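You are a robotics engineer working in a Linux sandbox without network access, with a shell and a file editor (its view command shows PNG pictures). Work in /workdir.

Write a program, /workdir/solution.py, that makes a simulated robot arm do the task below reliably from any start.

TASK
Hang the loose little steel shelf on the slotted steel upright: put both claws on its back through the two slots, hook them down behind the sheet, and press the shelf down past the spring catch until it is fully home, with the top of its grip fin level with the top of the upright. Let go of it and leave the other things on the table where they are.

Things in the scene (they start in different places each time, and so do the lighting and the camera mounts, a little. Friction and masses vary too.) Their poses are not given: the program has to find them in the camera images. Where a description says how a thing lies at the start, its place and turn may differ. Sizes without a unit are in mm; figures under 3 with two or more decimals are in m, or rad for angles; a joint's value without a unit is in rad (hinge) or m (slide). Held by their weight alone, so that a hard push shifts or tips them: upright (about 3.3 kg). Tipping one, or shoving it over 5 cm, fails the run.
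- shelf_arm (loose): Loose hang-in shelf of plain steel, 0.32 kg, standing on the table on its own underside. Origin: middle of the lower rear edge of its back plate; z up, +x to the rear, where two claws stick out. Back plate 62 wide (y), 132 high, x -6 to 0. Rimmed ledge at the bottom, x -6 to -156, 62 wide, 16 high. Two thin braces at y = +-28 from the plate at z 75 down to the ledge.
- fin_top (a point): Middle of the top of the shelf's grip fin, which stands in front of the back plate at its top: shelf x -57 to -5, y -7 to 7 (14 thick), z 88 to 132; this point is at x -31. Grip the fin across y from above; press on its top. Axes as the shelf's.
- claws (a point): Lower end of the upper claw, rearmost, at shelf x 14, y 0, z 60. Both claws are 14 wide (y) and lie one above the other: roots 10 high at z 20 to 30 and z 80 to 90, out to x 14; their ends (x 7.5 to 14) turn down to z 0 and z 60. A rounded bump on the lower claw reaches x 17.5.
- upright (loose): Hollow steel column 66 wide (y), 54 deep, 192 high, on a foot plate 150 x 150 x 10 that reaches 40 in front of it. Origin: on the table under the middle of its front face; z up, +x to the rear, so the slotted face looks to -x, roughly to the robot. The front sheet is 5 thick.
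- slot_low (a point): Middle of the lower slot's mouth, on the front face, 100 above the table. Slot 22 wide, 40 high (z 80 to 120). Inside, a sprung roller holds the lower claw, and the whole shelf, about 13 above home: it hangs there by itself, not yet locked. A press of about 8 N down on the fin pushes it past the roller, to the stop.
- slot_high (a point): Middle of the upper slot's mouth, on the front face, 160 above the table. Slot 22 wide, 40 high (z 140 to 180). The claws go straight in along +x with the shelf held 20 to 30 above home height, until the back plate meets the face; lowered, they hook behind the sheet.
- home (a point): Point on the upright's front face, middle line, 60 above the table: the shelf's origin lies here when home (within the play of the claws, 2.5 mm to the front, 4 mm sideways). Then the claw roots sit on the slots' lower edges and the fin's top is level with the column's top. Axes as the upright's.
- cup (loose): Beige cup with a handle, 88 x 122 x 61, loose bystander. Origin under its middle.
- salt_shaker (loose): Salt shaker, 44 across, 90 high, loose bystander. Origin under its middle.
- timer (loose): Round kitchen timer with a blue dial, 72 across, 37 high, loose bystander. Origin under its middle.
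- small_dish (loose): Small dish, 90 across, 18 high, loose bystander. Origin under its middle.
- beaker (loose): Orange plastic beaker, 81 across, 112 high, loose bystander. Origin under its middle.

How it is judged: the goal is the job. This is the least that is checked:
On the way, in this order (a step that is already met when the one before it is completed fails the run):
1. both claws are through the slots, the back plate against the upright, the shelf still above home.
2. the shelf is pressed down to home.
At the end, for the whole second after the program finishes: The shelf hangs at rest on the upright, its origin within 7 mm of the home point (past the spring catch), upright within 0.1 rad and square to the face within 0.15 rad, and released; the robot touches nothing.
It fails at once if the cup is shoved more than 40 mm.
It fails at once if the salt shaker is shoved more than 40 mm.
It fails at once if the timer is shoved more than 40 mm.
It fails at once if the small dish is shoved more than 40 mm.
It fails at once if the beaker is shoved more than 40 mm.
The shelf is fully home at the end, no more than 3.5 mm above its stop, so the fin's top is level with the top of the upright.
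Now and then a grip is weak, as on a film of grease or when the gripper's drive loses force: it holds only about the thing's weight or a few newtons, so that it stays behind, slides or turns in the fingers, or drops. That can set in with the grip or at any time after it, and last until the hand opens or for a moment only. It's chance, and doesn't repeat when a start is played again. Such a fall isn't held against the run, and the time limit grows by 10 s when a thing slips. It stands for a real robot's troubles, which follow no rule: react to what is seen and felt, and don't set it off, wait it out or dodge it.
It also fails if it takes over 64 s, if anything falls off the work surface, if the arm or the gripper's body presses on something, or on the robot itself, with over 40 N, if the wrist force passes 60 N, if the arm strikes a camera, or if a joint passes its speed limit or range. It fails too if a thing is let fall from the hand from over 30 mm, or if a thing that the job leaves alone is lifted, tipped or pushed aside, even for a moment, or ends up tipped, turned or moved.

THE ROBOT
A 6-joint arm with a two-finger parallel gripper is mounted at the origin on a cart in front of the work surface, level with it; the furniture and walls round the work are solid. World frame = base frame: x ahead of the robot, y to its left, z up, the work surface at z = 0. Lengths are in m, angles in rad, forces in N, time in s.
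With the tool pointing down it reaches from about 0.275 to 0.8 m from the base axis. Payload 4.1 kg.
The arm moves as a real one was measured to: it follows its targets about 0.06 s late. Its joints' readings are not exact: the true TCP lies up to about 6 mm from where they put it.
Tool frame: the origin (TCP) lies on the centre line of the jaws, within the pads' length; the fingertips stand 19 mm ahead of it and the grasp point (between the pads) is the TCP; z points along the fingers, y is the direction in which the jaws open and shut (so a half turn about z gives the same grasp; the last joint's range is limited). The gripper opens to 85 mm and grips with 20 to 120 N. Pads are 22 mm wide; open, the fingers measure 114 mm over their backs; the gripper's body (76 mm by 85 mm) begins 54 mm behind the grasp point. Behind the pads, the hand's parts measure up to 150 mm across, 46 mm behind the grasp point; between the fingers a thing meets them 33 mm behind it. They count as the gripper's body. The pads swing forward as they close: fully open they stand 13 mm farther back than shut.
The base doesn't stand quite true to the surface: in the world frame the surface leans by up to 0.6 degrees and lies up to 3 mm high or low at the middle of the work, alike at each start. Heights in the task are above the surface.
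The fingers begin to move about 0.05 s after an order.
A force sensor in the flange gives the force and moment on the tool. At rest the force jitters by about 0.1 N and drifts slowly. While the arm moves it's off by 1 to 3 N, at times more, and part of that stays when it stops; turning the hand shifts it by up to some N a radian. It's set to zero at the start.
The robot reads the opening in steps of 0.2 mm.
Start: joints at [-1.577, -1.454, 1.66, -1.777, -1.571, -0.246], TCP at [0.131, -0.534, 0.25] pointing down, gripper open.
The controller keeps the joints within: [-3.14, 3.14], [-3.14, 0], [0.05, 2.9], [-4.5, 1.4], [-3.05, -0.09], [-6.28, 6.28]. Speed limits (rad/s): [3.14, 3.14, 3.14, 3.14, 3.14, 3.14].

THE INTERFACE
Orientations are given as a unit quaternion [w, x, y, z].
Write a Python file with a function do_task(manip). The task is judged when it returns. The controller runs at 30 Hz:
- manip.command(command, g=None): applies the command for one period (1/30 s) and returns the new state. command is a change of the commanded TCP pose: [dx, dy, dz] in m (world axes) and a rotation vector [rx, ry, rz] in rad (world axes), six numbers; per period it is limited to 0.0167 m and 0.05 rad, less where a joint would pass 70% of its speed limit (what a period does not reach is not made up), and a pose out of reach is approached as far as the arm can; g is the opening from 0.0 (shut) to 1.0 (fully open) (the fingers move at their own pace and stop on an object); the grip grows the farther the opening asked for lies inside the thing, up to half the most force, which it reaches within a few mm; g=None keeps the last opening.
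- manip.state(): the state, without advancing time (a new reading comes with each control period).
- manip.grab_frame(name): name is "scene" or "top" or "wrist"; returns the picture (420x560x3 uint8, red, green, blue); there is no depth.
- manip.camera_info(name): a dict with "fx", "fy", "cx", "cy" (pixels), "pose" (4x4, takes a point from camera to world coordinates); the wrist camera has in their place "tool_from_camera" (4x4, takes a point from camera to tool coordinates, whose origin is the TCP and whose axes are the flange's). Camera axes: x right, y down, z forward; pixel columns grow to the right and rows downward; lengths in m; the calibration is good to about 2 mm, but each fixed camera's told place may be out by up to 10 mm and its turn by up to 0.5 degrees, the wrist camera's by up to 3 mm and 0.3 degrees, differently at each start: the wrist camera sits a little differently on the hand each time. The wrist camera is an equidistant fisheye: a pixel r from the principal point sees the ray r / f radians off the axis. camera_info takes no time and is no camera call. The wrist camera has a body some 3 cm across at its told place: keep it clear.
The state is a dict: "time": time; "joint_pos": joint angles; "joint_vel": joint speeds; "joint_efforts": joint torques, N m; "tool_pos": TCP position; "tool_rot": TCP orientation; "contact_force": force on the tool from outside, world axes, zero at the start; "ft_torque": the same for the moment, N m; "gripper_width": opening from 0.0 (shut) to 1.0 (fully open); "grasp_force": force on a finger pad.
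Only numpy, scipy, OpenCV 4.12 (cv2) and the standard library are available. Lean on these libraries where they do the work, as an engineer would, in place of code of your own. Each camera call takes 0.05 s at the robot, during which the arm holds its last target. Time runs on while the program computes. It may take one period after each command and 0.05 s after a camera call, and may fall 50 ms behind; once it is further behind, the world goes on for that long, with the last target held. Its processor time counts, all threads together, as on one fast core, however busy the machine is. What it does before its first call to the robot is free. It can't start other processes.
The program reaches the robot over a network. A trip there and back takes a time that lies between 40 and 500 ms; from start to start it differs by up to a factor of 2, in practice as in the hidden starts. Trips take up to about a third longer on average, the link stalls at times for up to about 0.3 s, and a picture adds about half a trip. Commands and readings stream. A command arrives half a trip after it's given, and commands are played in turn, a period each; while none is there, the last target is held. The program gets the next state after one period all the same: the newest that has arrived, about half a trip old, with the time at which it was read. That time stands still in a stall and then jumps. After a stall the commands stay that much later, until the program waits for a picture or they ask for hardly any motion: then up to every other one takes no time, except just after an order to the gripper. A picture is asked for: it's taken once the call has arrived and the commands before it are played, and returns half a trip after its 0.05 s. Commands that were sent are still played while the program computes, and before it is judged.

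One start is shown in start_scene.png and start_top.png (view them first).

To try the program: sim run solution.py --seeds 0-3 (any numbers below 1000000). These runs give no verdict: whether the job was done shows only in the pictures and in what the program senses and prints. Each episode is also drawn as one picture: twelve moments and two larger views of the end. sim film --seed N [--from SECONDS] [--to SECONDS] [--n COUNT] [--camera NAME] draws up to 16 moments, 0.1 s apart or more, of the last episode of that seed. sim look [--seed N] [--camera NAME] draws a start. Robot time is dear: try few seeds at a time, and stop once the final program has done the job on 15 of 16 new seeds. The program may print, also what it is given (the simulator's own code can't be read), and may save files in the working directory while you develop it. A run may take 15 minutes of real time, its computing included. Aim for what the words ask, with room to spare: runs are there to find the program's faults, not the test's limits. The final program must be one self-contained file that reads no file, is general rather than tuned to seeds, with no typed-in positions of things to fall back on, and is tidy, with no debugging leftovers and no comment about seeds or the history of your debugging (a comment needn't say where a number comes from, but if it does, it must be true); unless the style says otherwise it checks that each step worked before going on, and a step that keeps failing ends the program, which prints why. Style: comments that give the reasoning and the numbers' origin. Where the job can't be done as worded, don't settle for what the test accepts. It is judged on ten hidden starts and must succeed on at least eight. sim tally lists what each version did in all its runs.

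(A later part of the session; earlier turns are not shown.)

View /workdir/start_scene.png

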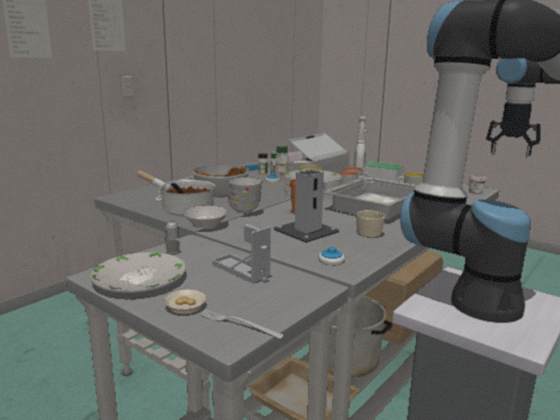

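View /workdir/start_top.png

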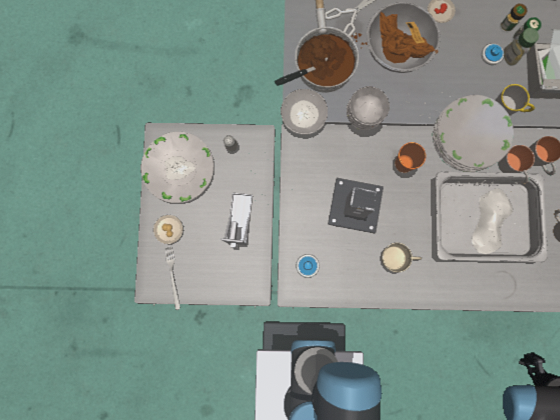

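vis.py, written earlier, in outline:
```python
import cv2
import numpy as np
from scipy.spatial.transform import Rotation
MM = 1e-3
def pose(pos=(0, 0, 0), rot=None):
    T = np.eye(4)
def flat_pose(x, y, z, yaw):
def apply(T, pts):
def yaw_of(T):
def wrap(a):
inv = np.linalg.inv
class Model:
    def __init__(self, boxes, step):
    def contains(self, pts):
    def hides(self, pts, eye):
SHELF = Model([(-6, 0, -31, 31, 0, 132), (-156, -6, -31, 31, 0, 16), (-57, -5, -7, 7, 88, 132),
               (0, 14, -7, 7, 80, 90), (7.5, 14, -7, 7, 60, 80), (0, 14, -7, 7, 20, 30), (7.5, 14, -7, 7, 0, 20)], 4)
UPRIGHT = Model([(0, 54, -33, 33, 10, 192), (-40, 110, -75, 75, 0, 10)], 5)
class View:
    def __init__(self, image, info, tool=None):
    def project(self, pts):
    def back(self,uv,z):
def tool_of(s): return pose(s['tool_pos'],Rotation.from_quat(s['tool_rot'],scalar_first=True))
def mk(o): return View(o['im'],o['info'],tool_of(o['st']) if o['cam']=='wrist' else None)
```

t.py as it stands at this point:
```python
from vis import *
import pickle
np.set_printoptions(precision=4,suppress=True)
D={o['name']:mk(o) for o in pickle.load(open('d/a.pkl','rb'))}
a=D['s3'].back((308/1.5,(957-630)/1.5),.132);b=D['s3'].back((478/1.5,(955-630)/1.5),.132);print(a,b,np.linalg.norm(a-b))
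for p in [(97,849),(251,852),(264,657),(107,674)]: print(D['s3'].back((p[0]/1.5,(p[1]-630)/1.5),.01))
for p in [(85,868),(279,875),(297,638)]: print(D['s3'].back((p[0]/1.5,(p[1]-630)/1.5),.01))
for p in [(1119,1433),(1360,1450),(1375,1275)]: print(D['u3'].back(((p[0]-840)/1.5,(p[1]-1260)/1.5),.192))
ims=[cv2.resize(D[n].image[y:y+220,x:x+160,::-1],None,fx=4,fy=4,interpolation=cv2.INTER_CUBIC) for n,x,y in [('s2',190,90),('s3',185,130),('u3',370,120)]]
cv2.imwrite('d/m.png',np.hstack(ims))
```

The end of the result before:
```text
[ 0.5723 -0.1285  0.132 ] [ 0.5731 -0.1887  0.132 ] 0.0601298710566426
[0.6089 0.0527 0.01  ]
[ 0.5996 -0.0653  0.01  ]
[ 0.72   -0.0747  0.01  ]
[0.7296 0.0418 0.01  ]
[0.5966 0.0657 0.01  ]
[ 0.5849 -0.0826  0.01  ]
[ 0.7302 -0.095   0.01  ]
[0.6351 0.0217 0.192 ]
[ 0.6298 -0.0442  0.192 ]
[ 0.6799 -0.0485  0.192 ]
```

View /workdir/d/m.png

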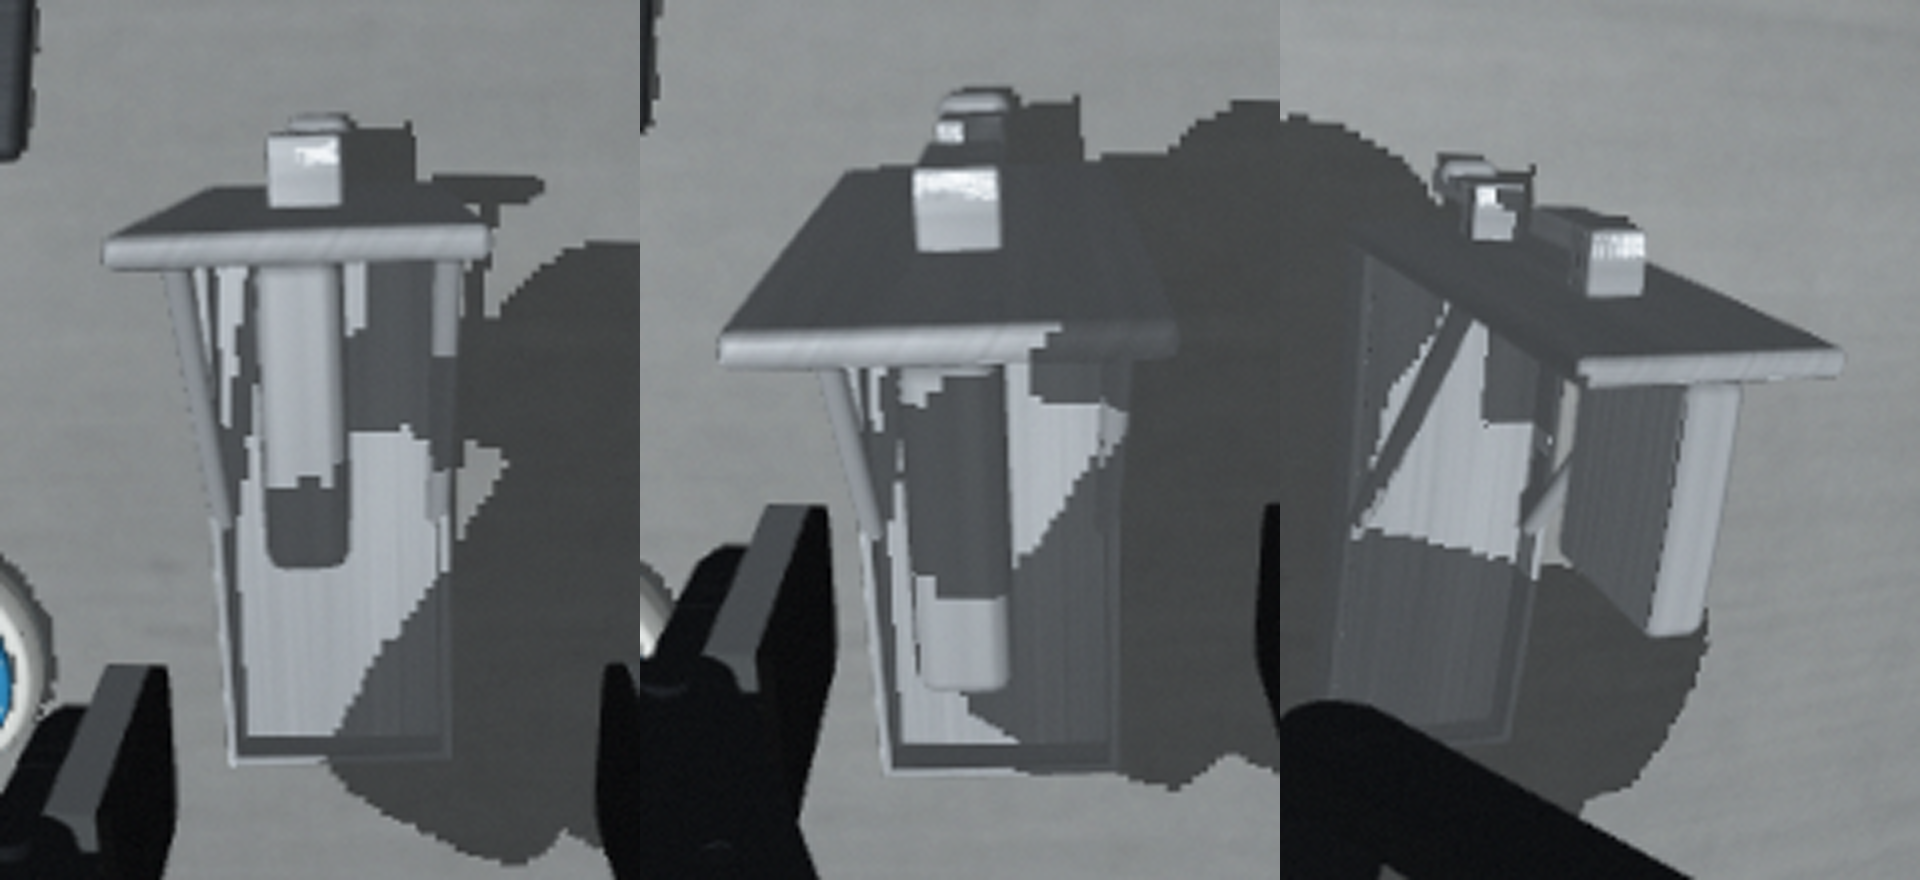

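```bash
cd /workdir; cat > vis.py <<'E'
import cv2
import numpy as np
from numpy.linalg import inv, norm
from scipy.spatial.transform import Rotation

MM = 1e-3
DEG = np.pi / 180
cv2.setNumThreads(1)  # processor time is charged for all threads together


# ---------------------------------------------------------------- geometry

def pose(pos=(0, 0, 0), rotvec=(0, 0, 0)):
    T = np.eye(4)
    T[:3, :3] = Rotation.from_rotvec(rotvec).as_matrix()
    T[:3, 3] = pos
    return T


def rotvec_of(T):
    return Rotation.from_matrix(T[:3, :3]).as_rotvec()


def yaw_of(T):
    return np.arctan2(T[1, 0], T[0, 0])


def apply(T, pts):
    return np.asarray(pts) @ T[:3, :3].T + T[:3, 3]


def unit(v):
    return v / (norm(v, axis=-1, keepdims=True) + 1e-12)


def hidden(boxes, pts, eye):
    """Which points have one of the boxes (n x 3 x 2) between them and the eye (slab test)."""
    ray = (eye - pts)[:, None] + 1e-12
    a = (boxes[:, :, 0] + 0.05 * MM - pts[:, None]) / ray
    b = (boxes[:, :, 1] - 0.05 * MM - pts[:, None]) / ray
    near, far = np.minimum(a, b).max(2), np.maximum(a, b).min(2)
    return ((near < far) & (far > 0) & (near < 1)).any(1)


class Model:
    """A part made of boxes (x0, x1, y0, y1, z0, z1, edge radius; mm), with points along its edges."""

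    def __init__(self, parts):
        parts = np.array(parts, float) * MM
        self.boxes = parts[:, :6].reshape(-1, 3, 2)
        rows = []
        for box, radius, step in zip(self.boxes, parts[:, 6], parts[:, 7]):
            for axis in range(3):
                d, u, v = np.roll(np.eye(3), -axis, axis=0)
                count = int(np.ceil(np.ptp(box[axis]) / step))
                for along in np.linspace(*box[axis], 2 * count + 1)[1::2]:
                    for i, j in np.ndindex(2, 2):
                        p = d * along + u * box[(axis + 1) % 3, i] + v * box[(axis + 2) % 3, j]
                        rows.append((p, d, u * (2 * i - 1), v * (2 * j - 1), np.full(3, radius)))
        p, d, u, v, r = np.array(rows).transpose(1, 0, 2)
        # Keep the outer edges only: those with just one of the four quadrants round them solid.
        outer = sum(self.contains(p + 0.2 * MM * (i * u + j * v)) for i in (-1, 1) for j in (-1, 1)) == 1
        self.pts, self.dirs, self.u, self.v, self.radius = (a[outer] for a in (p, d, u, v, r))
        on_top = self.u[:, 2] + self.v[:, 2] > 0
        self.plan = on_top & ~hidden(self.boxes, self.pts, np.array([0, 0, 1e3]))

    def contains(self, pts):
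        return ((pts[:, None] > self.boxes[:, :, 0]) & (pts[:, None] < self.boxes[:, :, 1])).all(2).any(1)

    def seen_from(self, eye):
        """Visible edge points and directions. A rounded edge shows where the ray grazes it
        if it is an outline, and at the middle of its arc if both its faces are in view."""
        ray = eye - self.pts
        outward = unit(self.u + self.v)
        graze = unit(np.cross(ray, self.dirs))
        graze *= np.sign((graze * outward).sum(1, keepdims=True))
        both = ((ray * self.u).sum(1) > 0) & ((ray * self.v).sum(1) > 0)
        pts = self.pts + self.radius * (np.where(both[:, None], outward, graze) - self.u - self.v)
        visible = ~hidden(self.boxes, self.pts, eye)
        return pts[visible], self.dirs[visible]


SHELF = Model([(-6, 0, -31, 31, 0, 132, 2, 3),
               (-156, -6, -31, 31, 0, 16, 0.5, 6),
               (-57, -5, -7, 7, 88, 132, 2, 3),
               (0, 14, -7, 7, 80, 90, 0.5, 2), (7.5, 14, -7, 7, 60, 80, 0.5, 4),
               (0, 14, -7, 7, 20, 30, 0.5, 3), (7.5, 14, -7, 7, 0, 20, 0.5, 6)])
UPRIGHT = Model([(0, 54, -33, 33, 10, 192, 0, 4), (-40, 110, -75, 75, 0, 10, 2, 6)])


# ---------------------------------------------------------------- vision

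def orientation_field(gx, gy):
    """Gradient with its angle doubled (an edge may be dark-to-light or the reverse) and its size
    saturated (a faint edge in shadow counts nearly as much as a bright one)."""
    size = gx * gx + gy * gy + np.float32(FAINT ** 2)
    return (gx * gx - gy * gy) / size, 2 * gx * gy / size


def gradients(img):
    return (cv2.Scharr(img, cv2.CV_32F, 1, 0, scale=1 / 32), cv2.Scharr(img, cv2.CV_32F, 0, 1, scale=1 / 32))


def sample(img, uv):
    uv = uv.astype(np.float32)
    return cv2.remap(img, uv[..., 0], uv[..., 1], cv2.INTER_LINEAR, borderMode=cv2.BORDER_REPLICATE)

FAINT = 0.012

class View:
    """One picture with the camera's place. For the wrist camera, also the hand's pose and opening."""

    def __init__(self, image, info, tool=None, opening=None):
        self.image = image
        self.tool = tool
        self.pose = np.array(info["pose"]) if tool is None else tool @ info["tool_from_camera"]
        self.f = np.array([info["fx"], info["fy"]])
        self.c = np.array([info["cx"], info["cy"]])
        self.size = np.array(image.shape[1::-1])
        # In log brightness an edge is as strong in shadow as in the light; 20 damps noise in the blacks.
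        self.grey = cv2.GaussianBlur(np.log(image.mean(2, dtype=np.float32) + 20), (0, 0), 0.6)
        self.gx, self.gy = gradients(self.grey)
        if tool is not None:
            y = opening / MM / 2
            tip = 21 - 13 * (y / 42.5) ** 2
            self.hand = MM * np.array([(-13, 13, y - 1.5, y + 12, -30, tip), (-13, 13, -y - 12, 1.5 - y, -30, tip),
                                       (-21, 21, y - 1.5, 80, -60, tip - 36), (-21, 21, -80, 1.5 - y, -60, tip - 36),
                                       (-40, 40, -45, 45, -110, -50)]).reshape(-1, 3, 2)

    def project(self, pts):
        p = apply(inv(self.pose), pts)
        if self.tool is None:
            scale = 1 / p[..., 2]
        else:
            r = np.hypot(p[..., 0], p[..., 1]) + 1e-12
            scale = np.arctan2(r, p[..., 2]) / r
        return p[..., :2] * scale[..., None] * self.f + self.c

    def edges(self, model, T, others=()):
        """The model's edge points (in its own frame) that this view can see, with their directions."""
        eye = self.pose[:3, 3]
        pts, dirs = model.seen_from(apply(inv(T), eye))
        world = apply(T, pts)
        uv = self.project(world)
        ok = ((uv > 4) & (uv < self.size - 5)).all(1)
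        blockers = [(m.boxes, M) for m, M in others]
        if self.tool is not None:
            blockers.append((self.hand, self.tool))
        for boxes, M in blockers:
            ok &= ~hidden(boxes, apply(inv(M), world), apply(inv(M), eye))
        return pts[ok], dirs[ok]

    def match(self, T, pts, dirs, reach):
        """For each edge point: its pixel, its normal, and the offset to and strength (0..1) of the
        best like-directed image edge along that normal, preferring the nearer ones."""
        uv = self.project(apply(T, pts))
        tangent = unit(self.project(apply(T, pts + MM * dirs)) - uv)
        normal = np.c_[-tangent[:, 1], tangent[:, 0]]
        offsets = np.arange(-np.ceil(2 * reach) - 1, np.ceil(2 * reach) + 2)
        grid = uv[:, None] + offsets[:, None] * normal[:, None]
        gx, gy = sample(self.gx, grid), sample(self.gy, grid)
        across = np.abs(gx * normal[:, :1] + gy * normal[:, 1:])
        along = gx * tangent[:, :1] + gy * tangent[:, 1:]
        left, mid, right = across[:, :-2], across[:, 1:-1], across[:, 2:]
        strength = mid ** 2 / (mid ** 2 + 8 * along[:, 1:-1] ** 2 + FAINT ** 2) * ((mid >= left) & (mid > right))
        offset = offsets[1:-1] + np.clip(0.5 * (right - left) / np.maximum(2 * mid - left - right, 1e-9), -1, 1)
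        strength *= np.exp(-0.5 * (offset / reach) ** 2)
        best = np.arange(len(uv)), strength.argmax(1)
        return uv, normal, offset[best], strength[best]


def search(view, model, low, high, cell, yaws, count):
    """Best poses of a part standing on the table with its origin in the rectangle low..high.
    The picture is warped onto the plane of each level of the part's top edges; there those edges
    look the same wherever the part stands, so one sum of shifted maps scores all places at once."""
    pts, dirs = model.pts[model.plan], model.dirs[model.plan]
    pad = int(norm(pts[:, :2], axis=1).max() / cell) + 2
    nx, ny = np.ceil((np.array(high) - low) / cell).astype(int)
    xs, ys = np.meshgrid(low[0] + cell * np.arange(-pad, nx + pad), low[1] + cell * np.arange(-pad, ny + pad))
    fields = {}
    for z in np.unique(pts[:, 2]):
        uv = view.project(np.dstack([xs, ys, np.full_like(xs, z)]))
        inside = ((uv > 2) & (uv < view.size - 3)).all(2)
        fields[z] = [cv2.GaussianBlur(f * inside, (0, 0), 0.7) for f in orientation_field(*gradients(sample(view.grey, uv)))]
    scores = np.zeros((len(yaws), ny, nx), np.float32)
    for score, yaw in zip(scores, yaws):
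        # Edges run along the part's x or y, so their doubled angles differ only in sign.
        agree = {z: -c * np.float32(np.cos(2 * yaw)) - s * np.float32(np.sin(2 * yaw)) for z, (c, s) in fields.items()}
        cells = np.rint(apply(pose(rotvec=(0, 0, yaw)), pts)[:, :2] / cell).astype(int) + pad
        for (i, j), z, runs_along_x in zip(cells, pts[:, 2], dirs[:, 0] > 0):
            (np.add if runs_along_x else np.subtract)(score, agree[z][j:j + ny, i:i + nx], out=score)
    found = []
    for _ in range(count):
        k, j, i = np.unravel_index(scores.argmax(), scores.shape)
        found.append(pose((low[0] + i * cell, low[1] + j * cell, 0), (0, 0, yaws[k])))
        near = np.cos(yaws - yaws[k]) > np.cos(15 * DEG)
        scores[near, max(j - 4, 0):j + 5, max(i - 4, 0):i + 5] = -np.inf
    return found


def fit(views, model, T, spread, reaches, others=()):
    """Refine the pose T by robust Gauss-Newton on the edges, narrowing the reach (pixels) as it goes.
    spread is how far T may be off along and about the part's axes. Returns the pose and the share
    of the visible edges that the pictures bear out."""
    start, stiffness = T, np.diag(1 / np.square(spread))
    nudges = [pose(d[:3], d[3:]) for d in 1e-5 * np.eye(6)]
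    for reach in reaches:
        edges = [view.edges(model, T, others) for view in views]
        for _ in range(2):
            off = inv(start) @ T
            H, b = stiffness.copy(), -stiffness @ np.r_[off[:3, 3], rotvec_of(off)]
            support = [np.zeros(1)]
            for view, (pts, dirs) in zip(views, edges):
                if len(pts) == 0:
                    continue
                uv, normal, offset, weight = view.match(T, pts, dirs, reach)
                moved = view.project(np.array([apply(T @ n, pts) for n in nudges]))
                J = ((moved - uv) * normal).sum(2) / 1e-5
                # Neighbouring points share their errors, so each counts as good to 2 px only.
                H += (J * weight) @ J.T / 4
                b += (J * weight) @ offset / 4
                support.append(weight)
            step = np.linalg.solve(H, b)
            T = T @ pose(step[:3], step[3:])
    return T, np.concatenate(support).mean()
E
cat > dbg.py <<'E'
from vis import *
import pickle,time
np.set_printoptions(precision=2,suppress=True,linewidth=150)
def tool_of(s): return pose(s['tool_pos'],Rotation.from_quat(s['tool_rot'],scalar_first=True).as_rotvec())
def mk(o): return View(o['im'],o['info'],*((tool_of(o['st']),o['st']['gripper_width']*.085) if o['cam']=='wrist' else ()))
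def sp(T): return np.r_[T[:3,3]*1e3,Rotation.from_matrix(T[:3,:3]).as_euler('xyz',degrees=True)]
def draw(v,items,k=3):
    im=cv2.resize(v.image[...,::-1],None,fx=k,fy=k,interpolation=cv2.INTER_CUBIC).copy()
    for M,T in items:
        pts,dirs=v.edges(M,T,[o for o in items if o[0] is not M])
        if not len(pts): continue
        uv,n,off,w=v.match(T,pts,dirs,1.0)
        for p,ww in zip(uv,w): cv2.circle(im,tuple(int(round(x)) for x in (p+.5)*k-.5),1,(0,255,0) if ww>.4 else (0,0,255),-1)
    return im
E
cat > t.py <<'E'
from dbg import *
D={o['name']:mk(o) for o in pickle.load(open('d/a.pkl','rb'))}
R={}
S=np.array([10*MM,10*MM,4*MM,.5*DEG,.5*DEG,5*DEG])
for nm,M,yaws in [('s',SHELF,np.arange(0,360,4)*DEG),('u',UPRIGHT,np.arange(-60,61,4)*DEG)]:
    t=time.process_time();c=search(D['top'],M,(.22,-.55),(.85,.55),3*MM,yaws,6);print(time.process_time()-t,M.plan.sum(),len(M.pts))
    for T in c:
        t=time.process_time();T2,q=fit([D['top']],M,T,S,(1.5,1));T3,q3=fit([D['scene']],M,T2,S,(4,2,1));print(sp(T),sp(T2),round(q,2),round(q3,2),time.process_time()-t)
    T=c[0]
    for n in 's1 s2 s3 u1 u2 u3'.split():
        t=time.process_time();T,q=fit([D[n]],M,T,S,(6,4,2.5,1.5,1));print(n,sp(T),round(q,2),time.process_time()-t);R[nm,n]=T
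    T,q=fit([D[n] for n in 's1 s2 s3 u1 u2 u3'.split()],M,T,S,(3,2,1));print('all',sp(T),q)
cv2.imwrite('d/m.png',np.vstack([np.hstack([draw(D[n],[(SHELF,R['s',n]),(UPRIGHT,R['u',n])],2) for n in r]) for r in (('s1','s3'),('u2','u3'))]))
E
python3 t.py
```

View /workdir/d/m.png

```text
0.376173455 179 602
[ 583. -160.    0.    0.    0.    0.] [ 583.57 -160.81   -0.74    0.11   -0.19   -1.07] 0.49 0.54 0.01084553499999985
[220.  53.   0.   0.   0.  80.] [217.72  52.82  -0.34  -0.07  -0.1   79.56] 0.17 0.1 0.010564474000000157
[ 427. -343.    0.    0.    0.  180.] [ 426.54 -342.35    0.05   -0.05    0.12  179.76] 0.19 0.23 0.009809964000000004
[250.  50.   0.   0.   0.  96.] [247.44  48.    -0.05  -0.13   0.18  96.71] 0.29 0.16 0.00956877300000003
[ 580. -175.    0.    0.    0.   -4.] [ 577.03 -173.35   -0.52    0.02   -0.06   -2.91] 0.32 0.53 0.009018224000000075
[253. -82.   0.   0.   0. -96.] [255.43 -84.92  -0.19  -0.17   0.01 -93.32] 0.25 0.15 0.009061152999999988
s1 [ 574.71 -156.45   -2.66   -0.09    0.35    2.36] 0.53 0.011051264000000005
s2 [ 575.32 -156.26   -2.55    0.39    0.28    2.03] 0.61 0.011009754000000038
s3 [ 574.94 -157.15   -2.65    0.45    0.33    1.38] 0.58 0.010058224000000004
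u1 [ 576.8  -158.23   -7.57    0.62    0.14    0.99] 0.55 0.011480504000000114
u2 [ 576.96 -159.08   -6.85    0.73    0.35    0.71] 0.58 0.01124438399999983
u3 [ 576.29 -159.39   -5.22    0.69    0.3     1.75] 0.56 0.010924713999999947
all [ 576.66 -157.9    -1.82    0.07    0.02    1.23] 0.4382445770331749
0.10478129000000003 162 454
[640. -13.   0.   0.   0.  -8.] [638.45 -15.27   0.93  -0.06   0.36  -6.13] 0.67 0.53 0.008113292999999855
[625. -13.   0.   0.   0.  -4.] [629.05 -13.6   -0.74  -0.37   0.31  -6.57] 0.41 0.53 0.0072117130000000085
[655. -16.   0.   0.   0.  -4.] [648.66 -16.08   1.54  -0.     0.16  -6.49] 0.41 0.25 0.007042613000000086
[637. -28.   0.   0.   0.   0.] [638.46 -15.67   0.45   0.29   0.35  -5.72] 0.6 0.56 0.0070054830000001456
[ 493. -460.    0.    0.    0.    0.] [ 491.86 -459.67   -0.24   -0.27    0.04   -0.41] 0.29 0.17 0.007096602000000063
[640.  23.   0.   0.   0.   0.] [642.23  26.01   0.81   0.18   0.09  -4.87] 0.55 0.34 0.00704102299999998
s1 [629.22  -8.09  -0.65   0.14   0.39  -5.06] 0.53 0.00861529300000008
s2 [629.39  -8.55  -0.95   0.1    0.42  -4.77] 0.61 0.007734992000000052
s3 [629.64  -9.13  -0.97   0.31   0.38  -4.72] 0.67 0.0074453019999998205
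u1 [630.32  -8.9   -0.97   0.29   0.57  -4.67] 0.72 0.007560162999999953
u2 [630.76  -9.27  -1.8    0.29   0.54  -4.75] 0.68 0.007016112999999935
u3 [631.48  -9.89   0.11   0.4    0.29  -4.65] 0.81 0.005858031999999902
all [629.82  -8.96  -0.62   0.33   0.33  -4.92] 0.5325136196868853
```

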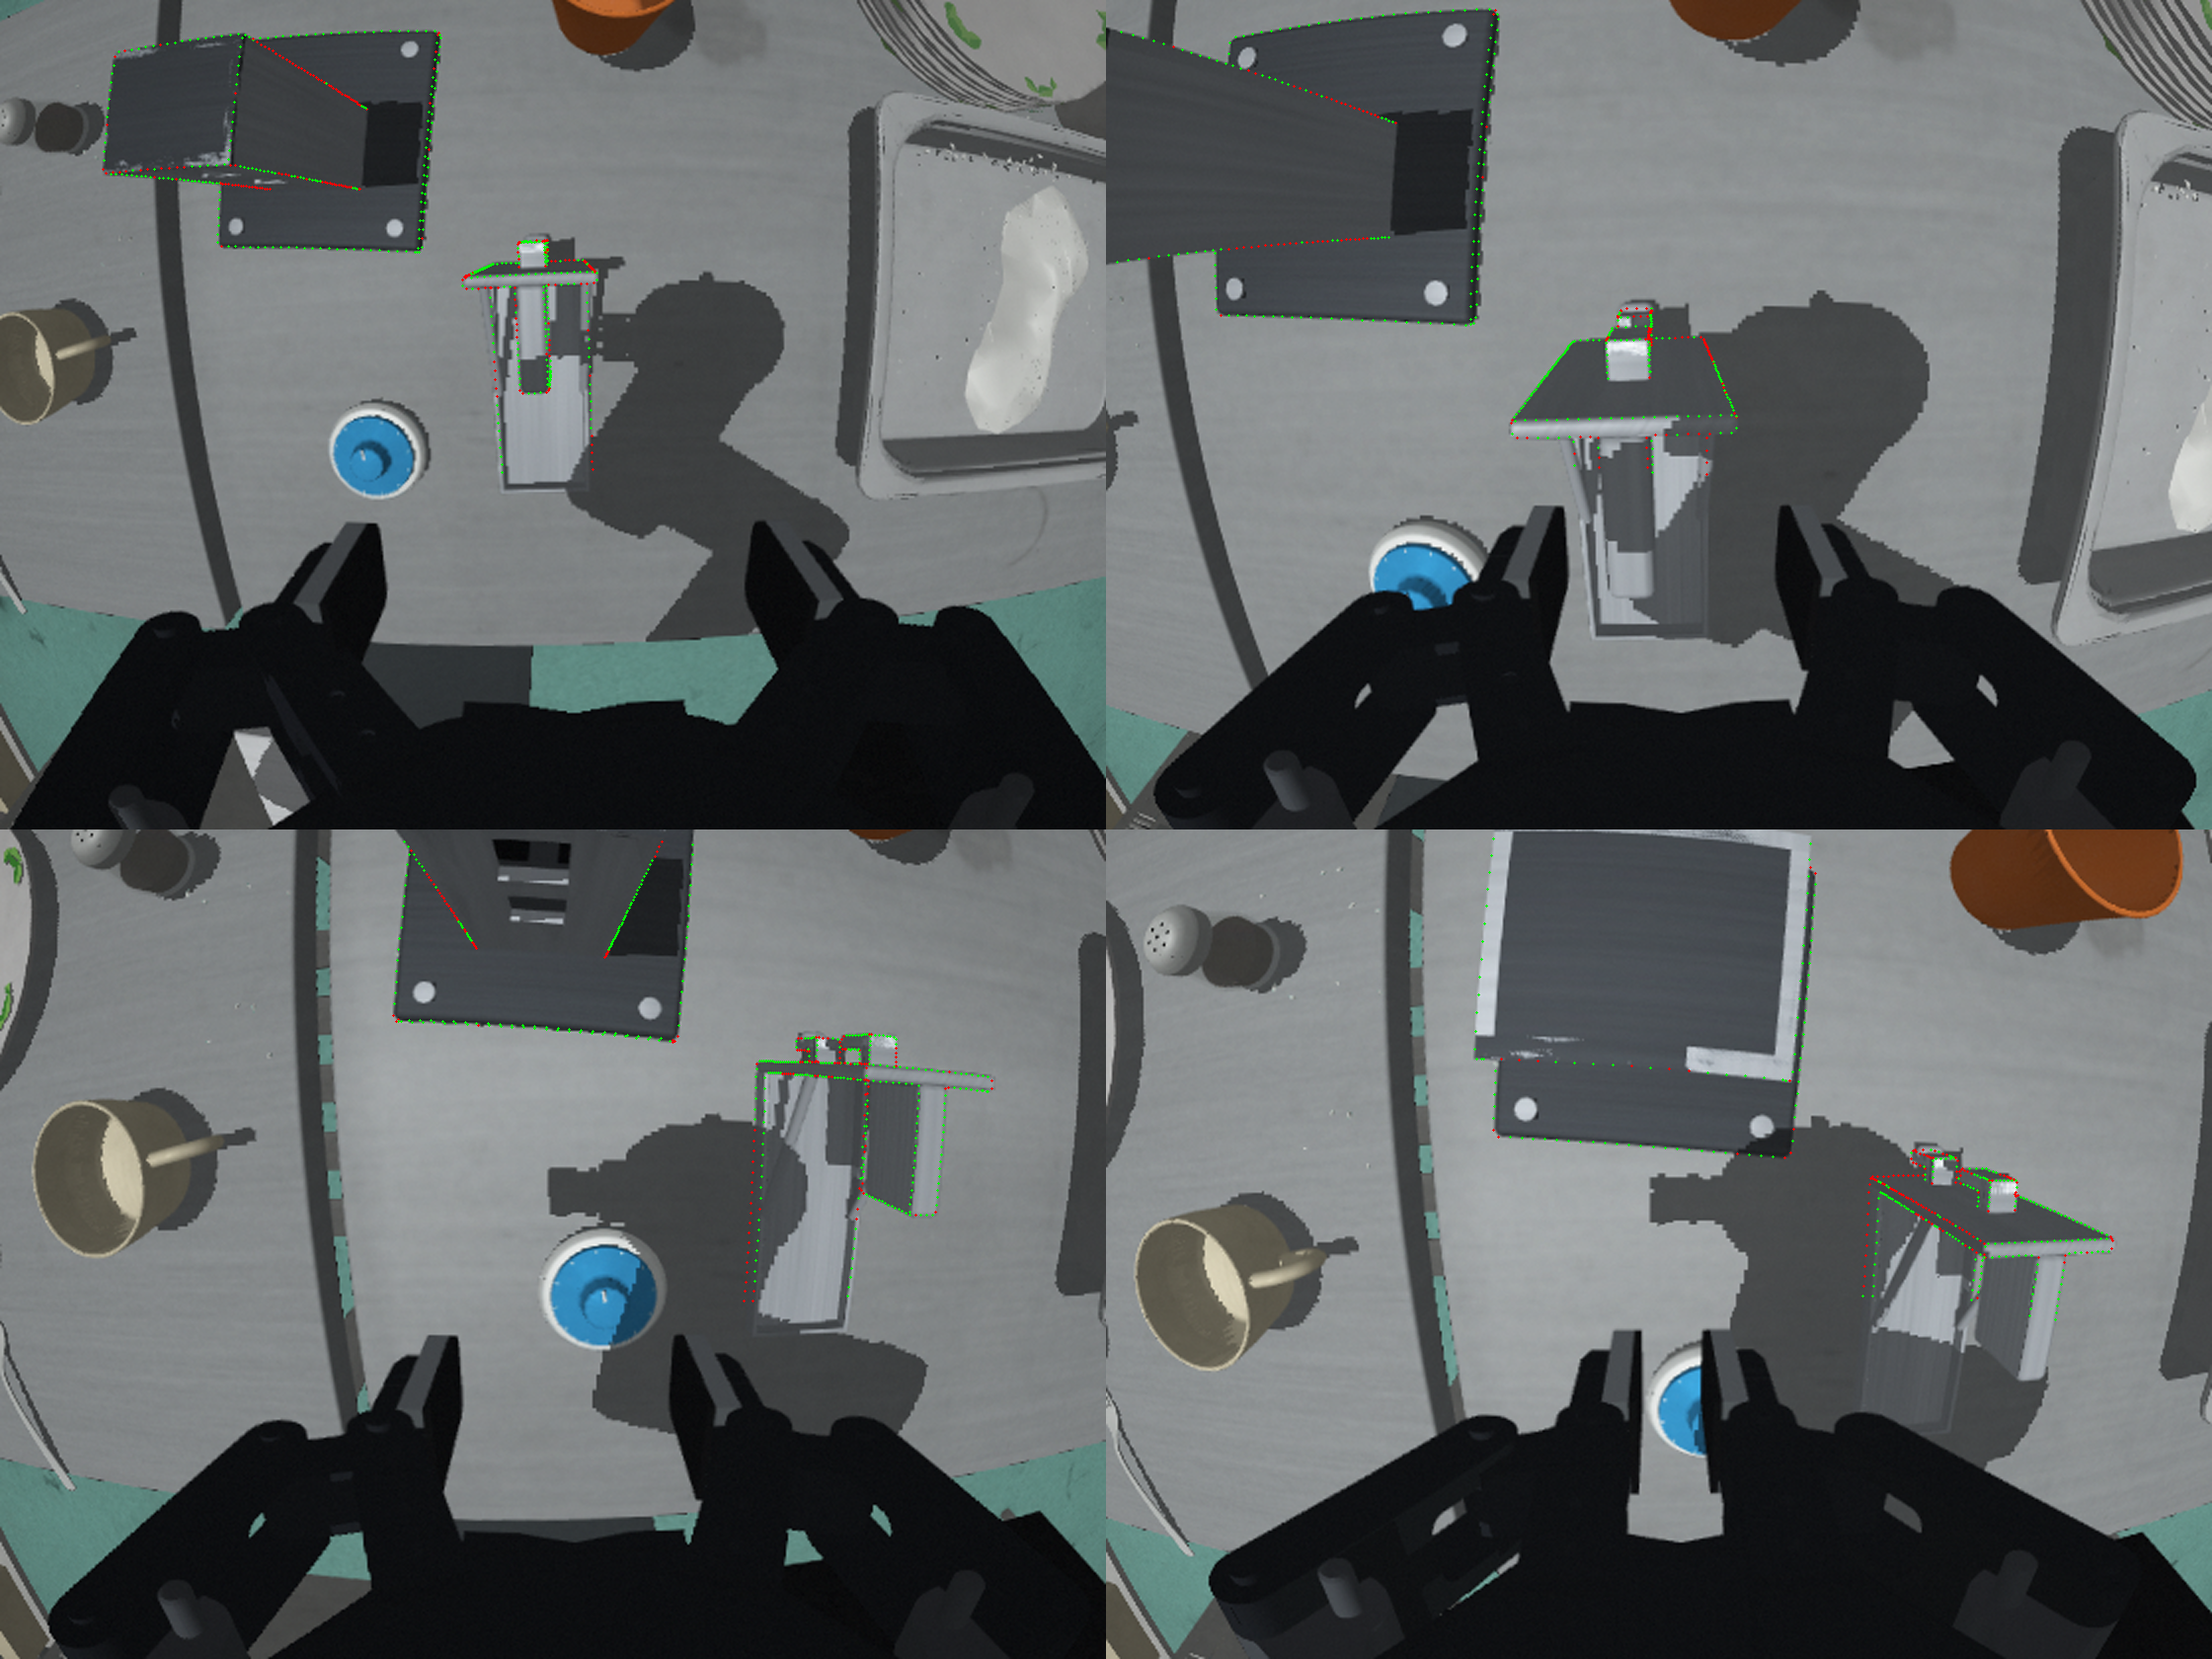

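```bash
cd /workdir; for s in $(seq 16 47); do p=$(sim look --seed $s --camera top | awk '{print $2}'); cp $p d/top_$s.png; done
sed -i 's/(-40, 40, -45, 45, -110, -50)/(-40, 12, -45, 45, -110, -52)/' vis.py
cat > t2.py <<'E'
from dbg import *
info=pickle.load(open('d/a.pkl','rb'))[0]['info']
S=np.array([10*MM,10*MM,4*MM,.5*DEG,.5*DEG,5*DEG]);ims=[]
for s in range(48):
    v=View(cv2.imread(f'd/top_{s}.png')[...,::-1],info);it=[];o=f'{s} '
    for M,yaws in [(SHELF,np.arange(0,360,4)*DEG),(UPRIGHT,np.arange(-40,41,4)*DEG)]:
        c=[fit([v],M,T,S,(1.5,1))+(i,) for i,T in enumerate(search(v,M,(.24,-.55),(.8,.55),3*MM,yaws,6))]
        c.sort(key=lambda a:-a[1]);T=c[0][0];it.append((M,T))
        far=[q for T2,q,i in c if norm(T2[:3,3]-T[:3,3])>.03]+[0]
        o+=f'{sp(T)[[0,1,5]].round()} rank {c[0][2]} q {c[0][1]:.2f} next {far[0]:.2f} | '
    print(o);ims.append(cv2.resize(draw(v,it,2)[200:640,380:920],None,fx=.55,fy=.55,interpolation=cv2.INTER_AREA))
cv2.imwrite('d/m.png',np.vstack([np.hstack(ims[i*7:i*7+7]) for i in range(6)]))
E
python3 t2.py
```

View /workdir/d/m.png

```text
0 [ 584. -161.   -1.] rank 0 q 0.48 next 0.42 | [638. -15.  -6.] rank 0 q 0.68 next 0.55 | 
1 [ 361. -276.  179.] rank 0 q 0.48 next 0.27 | [693. -17.   4.] rank 0 q 0.65 next 0.29 | 
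2 [ 524. -227.  -15.] rank 0 q 0.45 next 0.21 | [650. -48. -10.] rank 0 q 0.73 next 0.31 | 
3 [ 481. -128.  108.] rank 0 q 0.48 next 0.41 | [620.  -0.   3.] rank 0 q 0.67 next 0.33 | 
4 [ 514. -226.  -10.] rank 1 q 0.43 next 0.30 | [660. -12. -11.] rank 0 q 0.70 next 0.32 | 
5 [ 593. -203.   -1.] rank 0 q 0.50 next 0.34 | [628.  10.  -8.] rank 0 q 0.67 next 0.45 | 
6 [458. 195. -96.] rank 0 q 0.48 next 0.28 | [667. -74.  -3.] rank 0 q 0.70 next 0.26 | 
7 [532. 256.  13.] rank 0 q 0.47 next 0.38 | [654. -60.   7.] rank 0 q 0.66 next 0.30 | 
8 [539. 298.  27.] rank 0 q 0.46 next 0.27 | [ 597. -138.  -10.] rank 0 q 0.66 next 0.29 | 
9 [473. 191.  10.] rank 1 q 0.41 next 0.33 | [629. -37.   7.] rank 0 q 0.70 next 0.25 | 
10 [ 376. -366.  -93.] rank 0 q 0.54 next 0.27 | [658.   1.  -9.] rank 0 q 0.72 next 0.31 | 
11 [450. 313.  19.] rank 0 q 0.51 next 0.28 | [577. -96.  -2.] rank 0 q 0.74 next 0.19 | 
12 [ 581. -165.  -16.] rank 0 q 0.53 next 0.30 | [649. -11. -11.] rank 0 q 0.73 next 0.31 | 
13 [ 538. -171.  -20.] rank 0 q 0.45 next 0.37 | [639.  17.  -6.] rank 0 q 0.60 next 0.36 | 
14 [453. 184.   7.] rank 0 q 0.45 next 0.45 | [620. -68.  11.] rank 0 q 0.76 next 0.23 | 
15 [494. 290. -21.] rank 0 q 0.42 next 0.34 | [681. -98. -13.] rank 0 q 0.70 next 0.27 | 
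16 [ 549.  160. -124.] rank 0 q 0.49 next 0.29 | [682.   7. -10.] rank 0 q 0.75 next 0.42 | 
17 [618. 185.  -2.] rank 0 q 0.55 next 0.27 | [ 660. -101.    6.] rank 0 q 0.70 next 0.31 | 
18 [543. 179. -99.] rank 0 q 0.35 next 0.32 | [680. -81. -11.] rank 0 q 0.55 next 0.32 | 
19 [685. 111.   0.] rank 2 q 0.49 next 0.47 | [600.  30.   2.] rank 0 q 0.71 next 0.50 | 
20 [471. 320. 122.] rank 1 q 0.39 next 0.35 | [566.  44.   1.] rank 0 q 0.78 next 0.40 | 
21 [527. 266.  -8.] rank 0 q 0.47 next 0.26 | [562.  13. -13.] rank 0 q 0.61 next 0.40 | 
22 [ 427. -107.  107.] rank 0 q 0.55 next 0.29 | [577. -71.   9.] rank 0 q 0.59 next 0.31 | 
23 [ 438. -376.  180.] rank 4 q 0.40 next 0.29 | [669.  10. -13.] rank 0 q 0.69 next 0.23 | 
24 [ 481. -279.  -35.] rank 0 q 0.55 next 0.34 | [633. -31.  10.] rank 0 q 0.68 next 0.29 | 
25 [490. 257. -21.] rank 0 q 0.45 next 0.29 | [622.  18. -15.] rank 0 q 0.65 next 0.34 | 
26 [474. 273. -17.] rank 0 q 0.50 next 0.22 | [ 596. -144.    6.] rank 0 q 0.68 next 0.30 | 
27 [ 494. -155.  -11.] rank 0 q 0.46 next 0.27 | [674. -29.  -7.] rank 0 q 0.64 next 0.32 | 
28 [ 561. -143.   93.] rank 0 q 0.50 next 0.25 | [699. -75.  -9.] rank 0 q 0.65 next 0.31 | 
29 [ 501. -163.   68.] rank 0 q 0.49 next 0.33 | [559.  -9.   6.] rank 0 q 0.63 next 0.30 | 
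30 [636. 190. -50.] rank 0 q 0.47 next 0.34 | [661. -71.   2.] rank 0 q 0.62 next 0.31 | 
31 [ 578. -129.   33.] rank 0 q 0.36 next 0.29 | [ 702. -129.   -1.] rank 0 q 0.65 next 0.37 | 
32 [435. 365.  85.] rank 0 q 0.46 next 0.30 | [569. -16.  -4.] rank 0 q 0.68 next 0.37 | 
33 [ 503. -262.    0.] rank 1 q 0.45 next 0.31 | [627. -29.   7.] rank 0 q 0.66 next 0.30 | 
34 [466. 358.  42.] rank 0 q 0.51 next 0.27 | [612. -38.   7.] rank 0 q 0.65 next 0.30 | 
35 [ 418. -164.  169.] rank 0 q 0.43 next 0.39 | [630.  31.   0.] rank 0 q 0.74 next 0.53 | 
36 [ 488. -121.   43.] rank 0 q 0.37 next 0.31 | [577. -76.  -3.] rank 0 q 0.70 next 0.28 | 
37 [ 405. -212.  177.] rank 1 q 0.51 next 0.26 | [559. -43.   5.] rank 0 q 0.65 next 0.28 | 
38 [547. 209.  -1.] rank 0 q 0.46 next 0.38 | [637. -64.   3.] rank 0 q 0.63 next 0.20 | 
39 [ 465. -248.  -39.] rank 0 q 0.50 next 0.37 | [690. -22. -13.] rank 0 q 0.64 next 0.42 | 
40 [446. 358. 108.] rank 0 q 0.54 next 0.25 | [641. -30.   3.] rank 0 q 0.58 next 0.32 | 
41 [537. 236.   2.] rank 0 q 0.50 next 0.34 | [657.   8.   9.] rank 0 q 0.54 next 0.28 | 
42 [534. 343.  18.] rank 0 q 0.53 next 0.24 | [ 683. -102.    2.] rank 0 q 0.69 next 0.54 | 
43 [ 462. -295.  -44.] rank 0 q 0.53 next 0.26 | [576. -60.  11.] rank 0 q 0.64 next 0.29 | 
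44 [ 440. -507.   91.] rank 4 q 0.51 next 0.48 | [685. -79.  14.] rank 0 q 0.57 next 0.31 | 
45 [580. 264. -21.] rank 0 q 0.49 next 0.36 | [678. -10.  -2.] rank 0 q 0.70 next 0.41 | 
46 [ 536. -239.    8.] rank 0 q 0.42 next 0.30 | [693. -87.   4.] rank 0 q 0.77 next 0.28 | 
47 [ 551. -218.   -3.] rank 0 q 0.53 next 0.33 | [596. -10.   6.] rank 0 q 0.64 next 0.31 |
```

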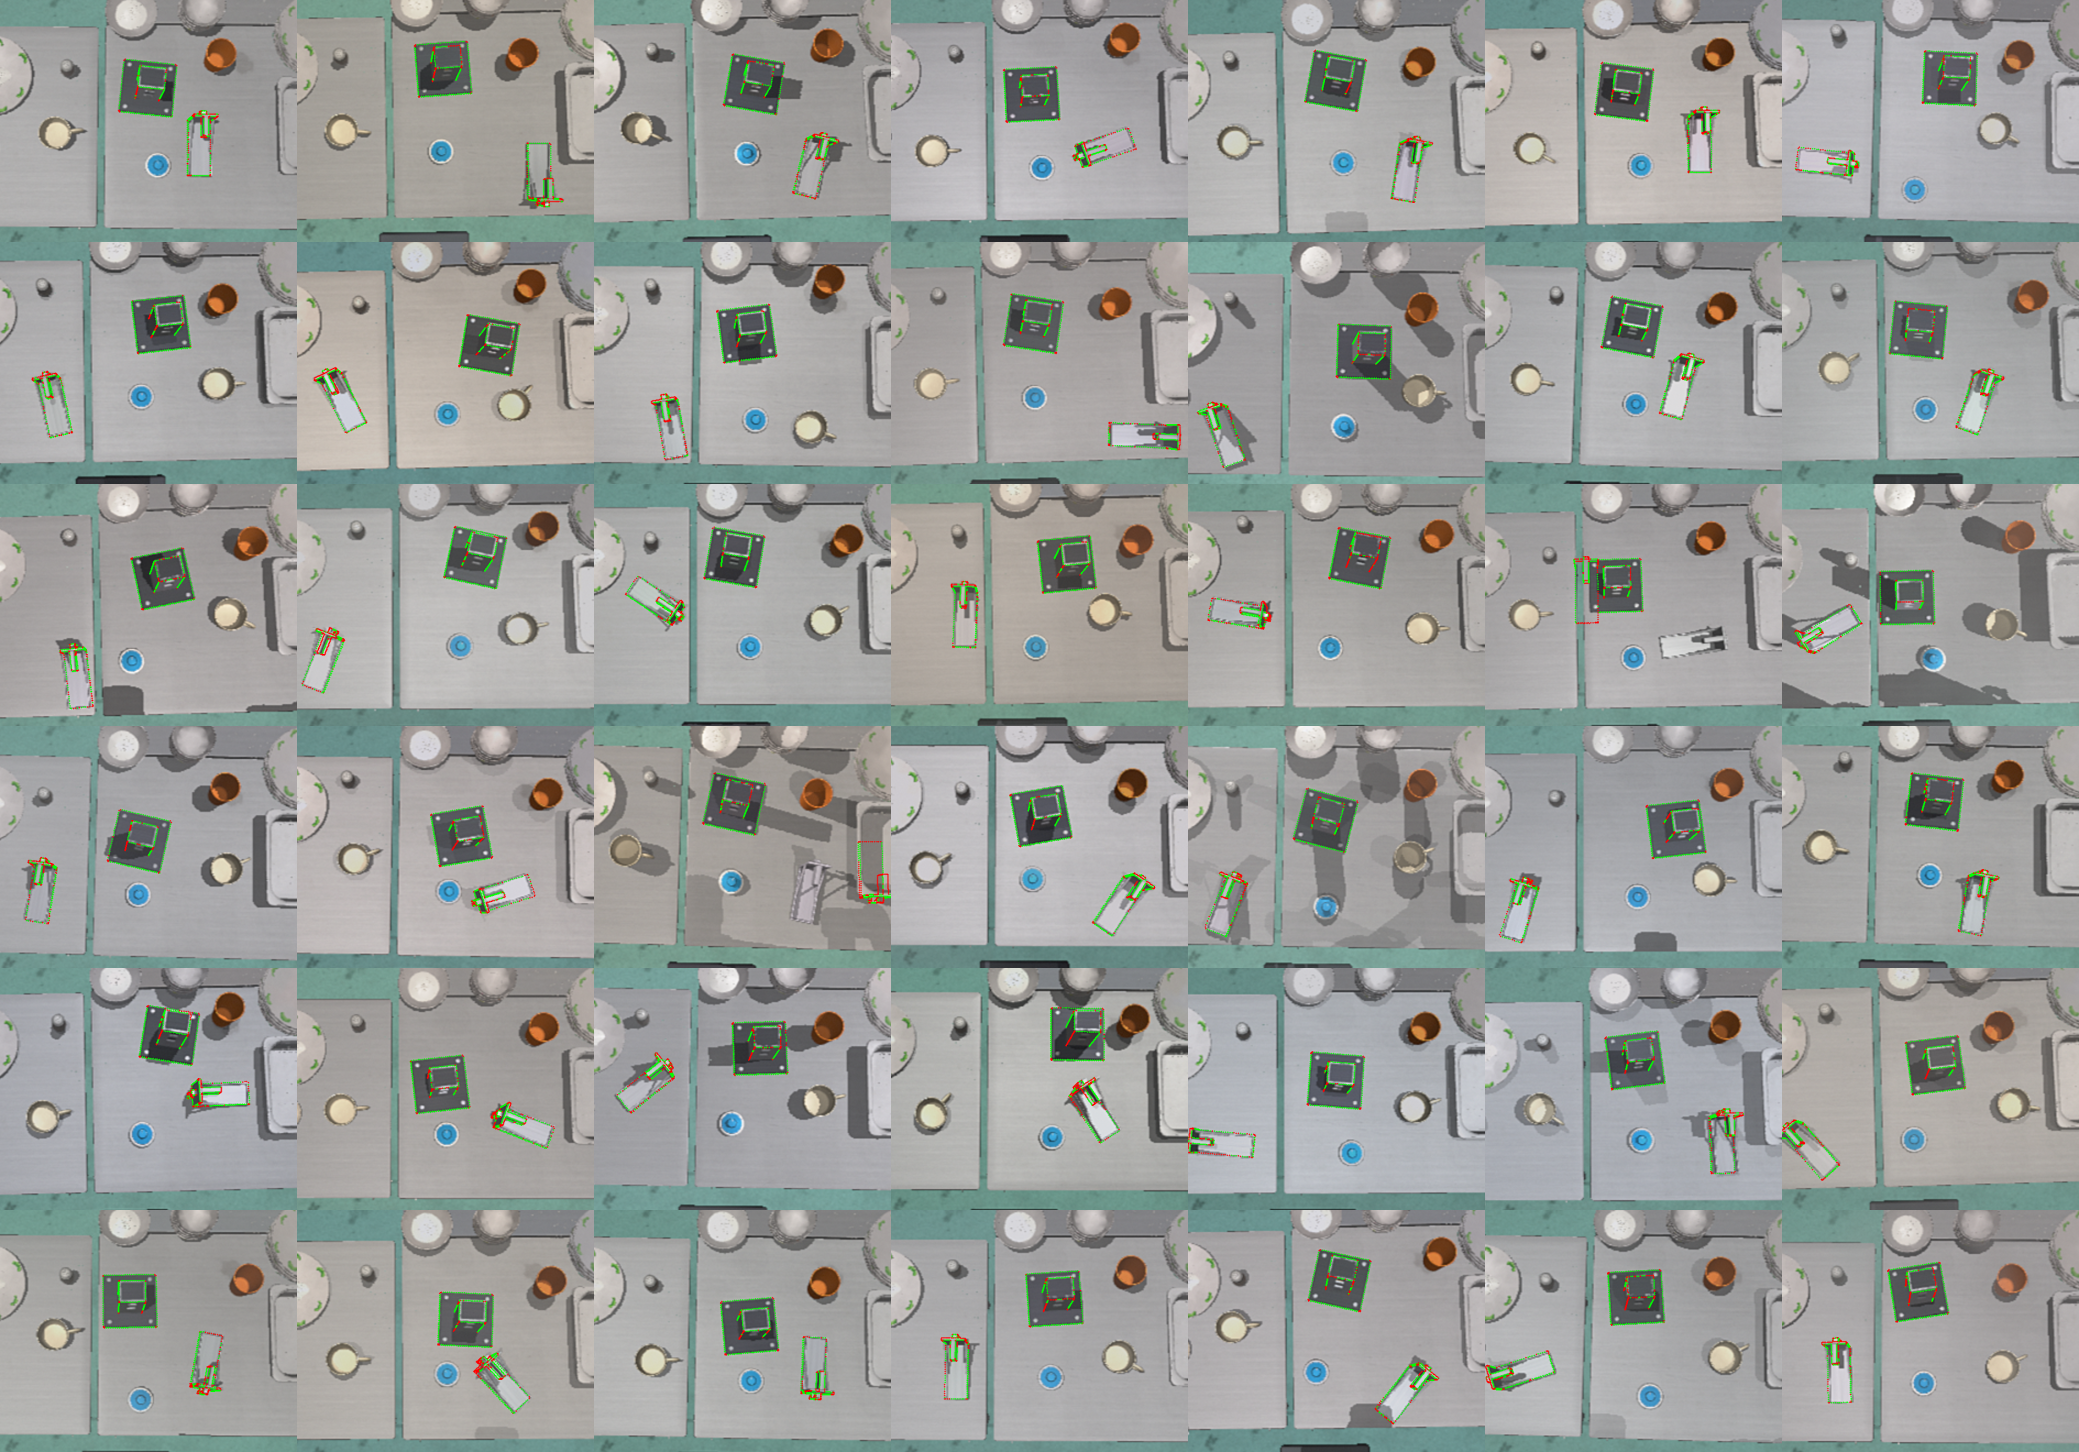

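```bash
cd /workdir; cat > t3.py <<'E'
from dbg import *
D={o['name']:mk(o) for o in pickle.load(open('d/a.pkl','rb'))}
T=pose((.5753,-.1563,-.002),(0,0,1.5*DEG));ims=[]
for n in ['s1','s2','s3','u1']:
    v=D[n];T,q=fit([v],SHELF,T,np.array([10*MM,10*MM,1*MM,.5*DEG,.5*DEG,5*DEG]),(4,2,1));print(sp(T),q)
    xs,ys=np.meshgrid(np.arange(-.05,.05,.00025),np.arange(-.18,.03,.00025),indexing='ij')
    P=np.dstack([ys,-xs,np.full_like(xs,.016)]);im=sample(v.image,v.project(apply(T,P)))[...,::-1]
    im=np.clip((im.astype(float)-40)*1.6,0,255).astype(np.uint8)
    for y in(-31,31): im[int((y+50)*4),::6]=(0,0,255)
    for x in(-156,-6): im[::6,int((x+180)*4)]=(0,0,255)
    ims.append(im)
cv2.imwrite('d/m.png',np.vstack([np.hstack(ims[:2]),np.hstack(ims[2:])]))
E
python3 t3.py
```

View /workdir/d/m.png

```text
[ 574.99 -156.45   -2.47   -0.08    0.22    2.31] 0.5220426576932529
[ 575.52 -156.35   -3.02    0.32    0.15    2.06] 0.5918041368165855
[ 575.19 -157.34   -2.89    0.29    0.19    1.55] 0.5780595914685932
[ 576.87 -157.49   -3.03    0.31    0.1     0.86] 0.5357547329263979
```

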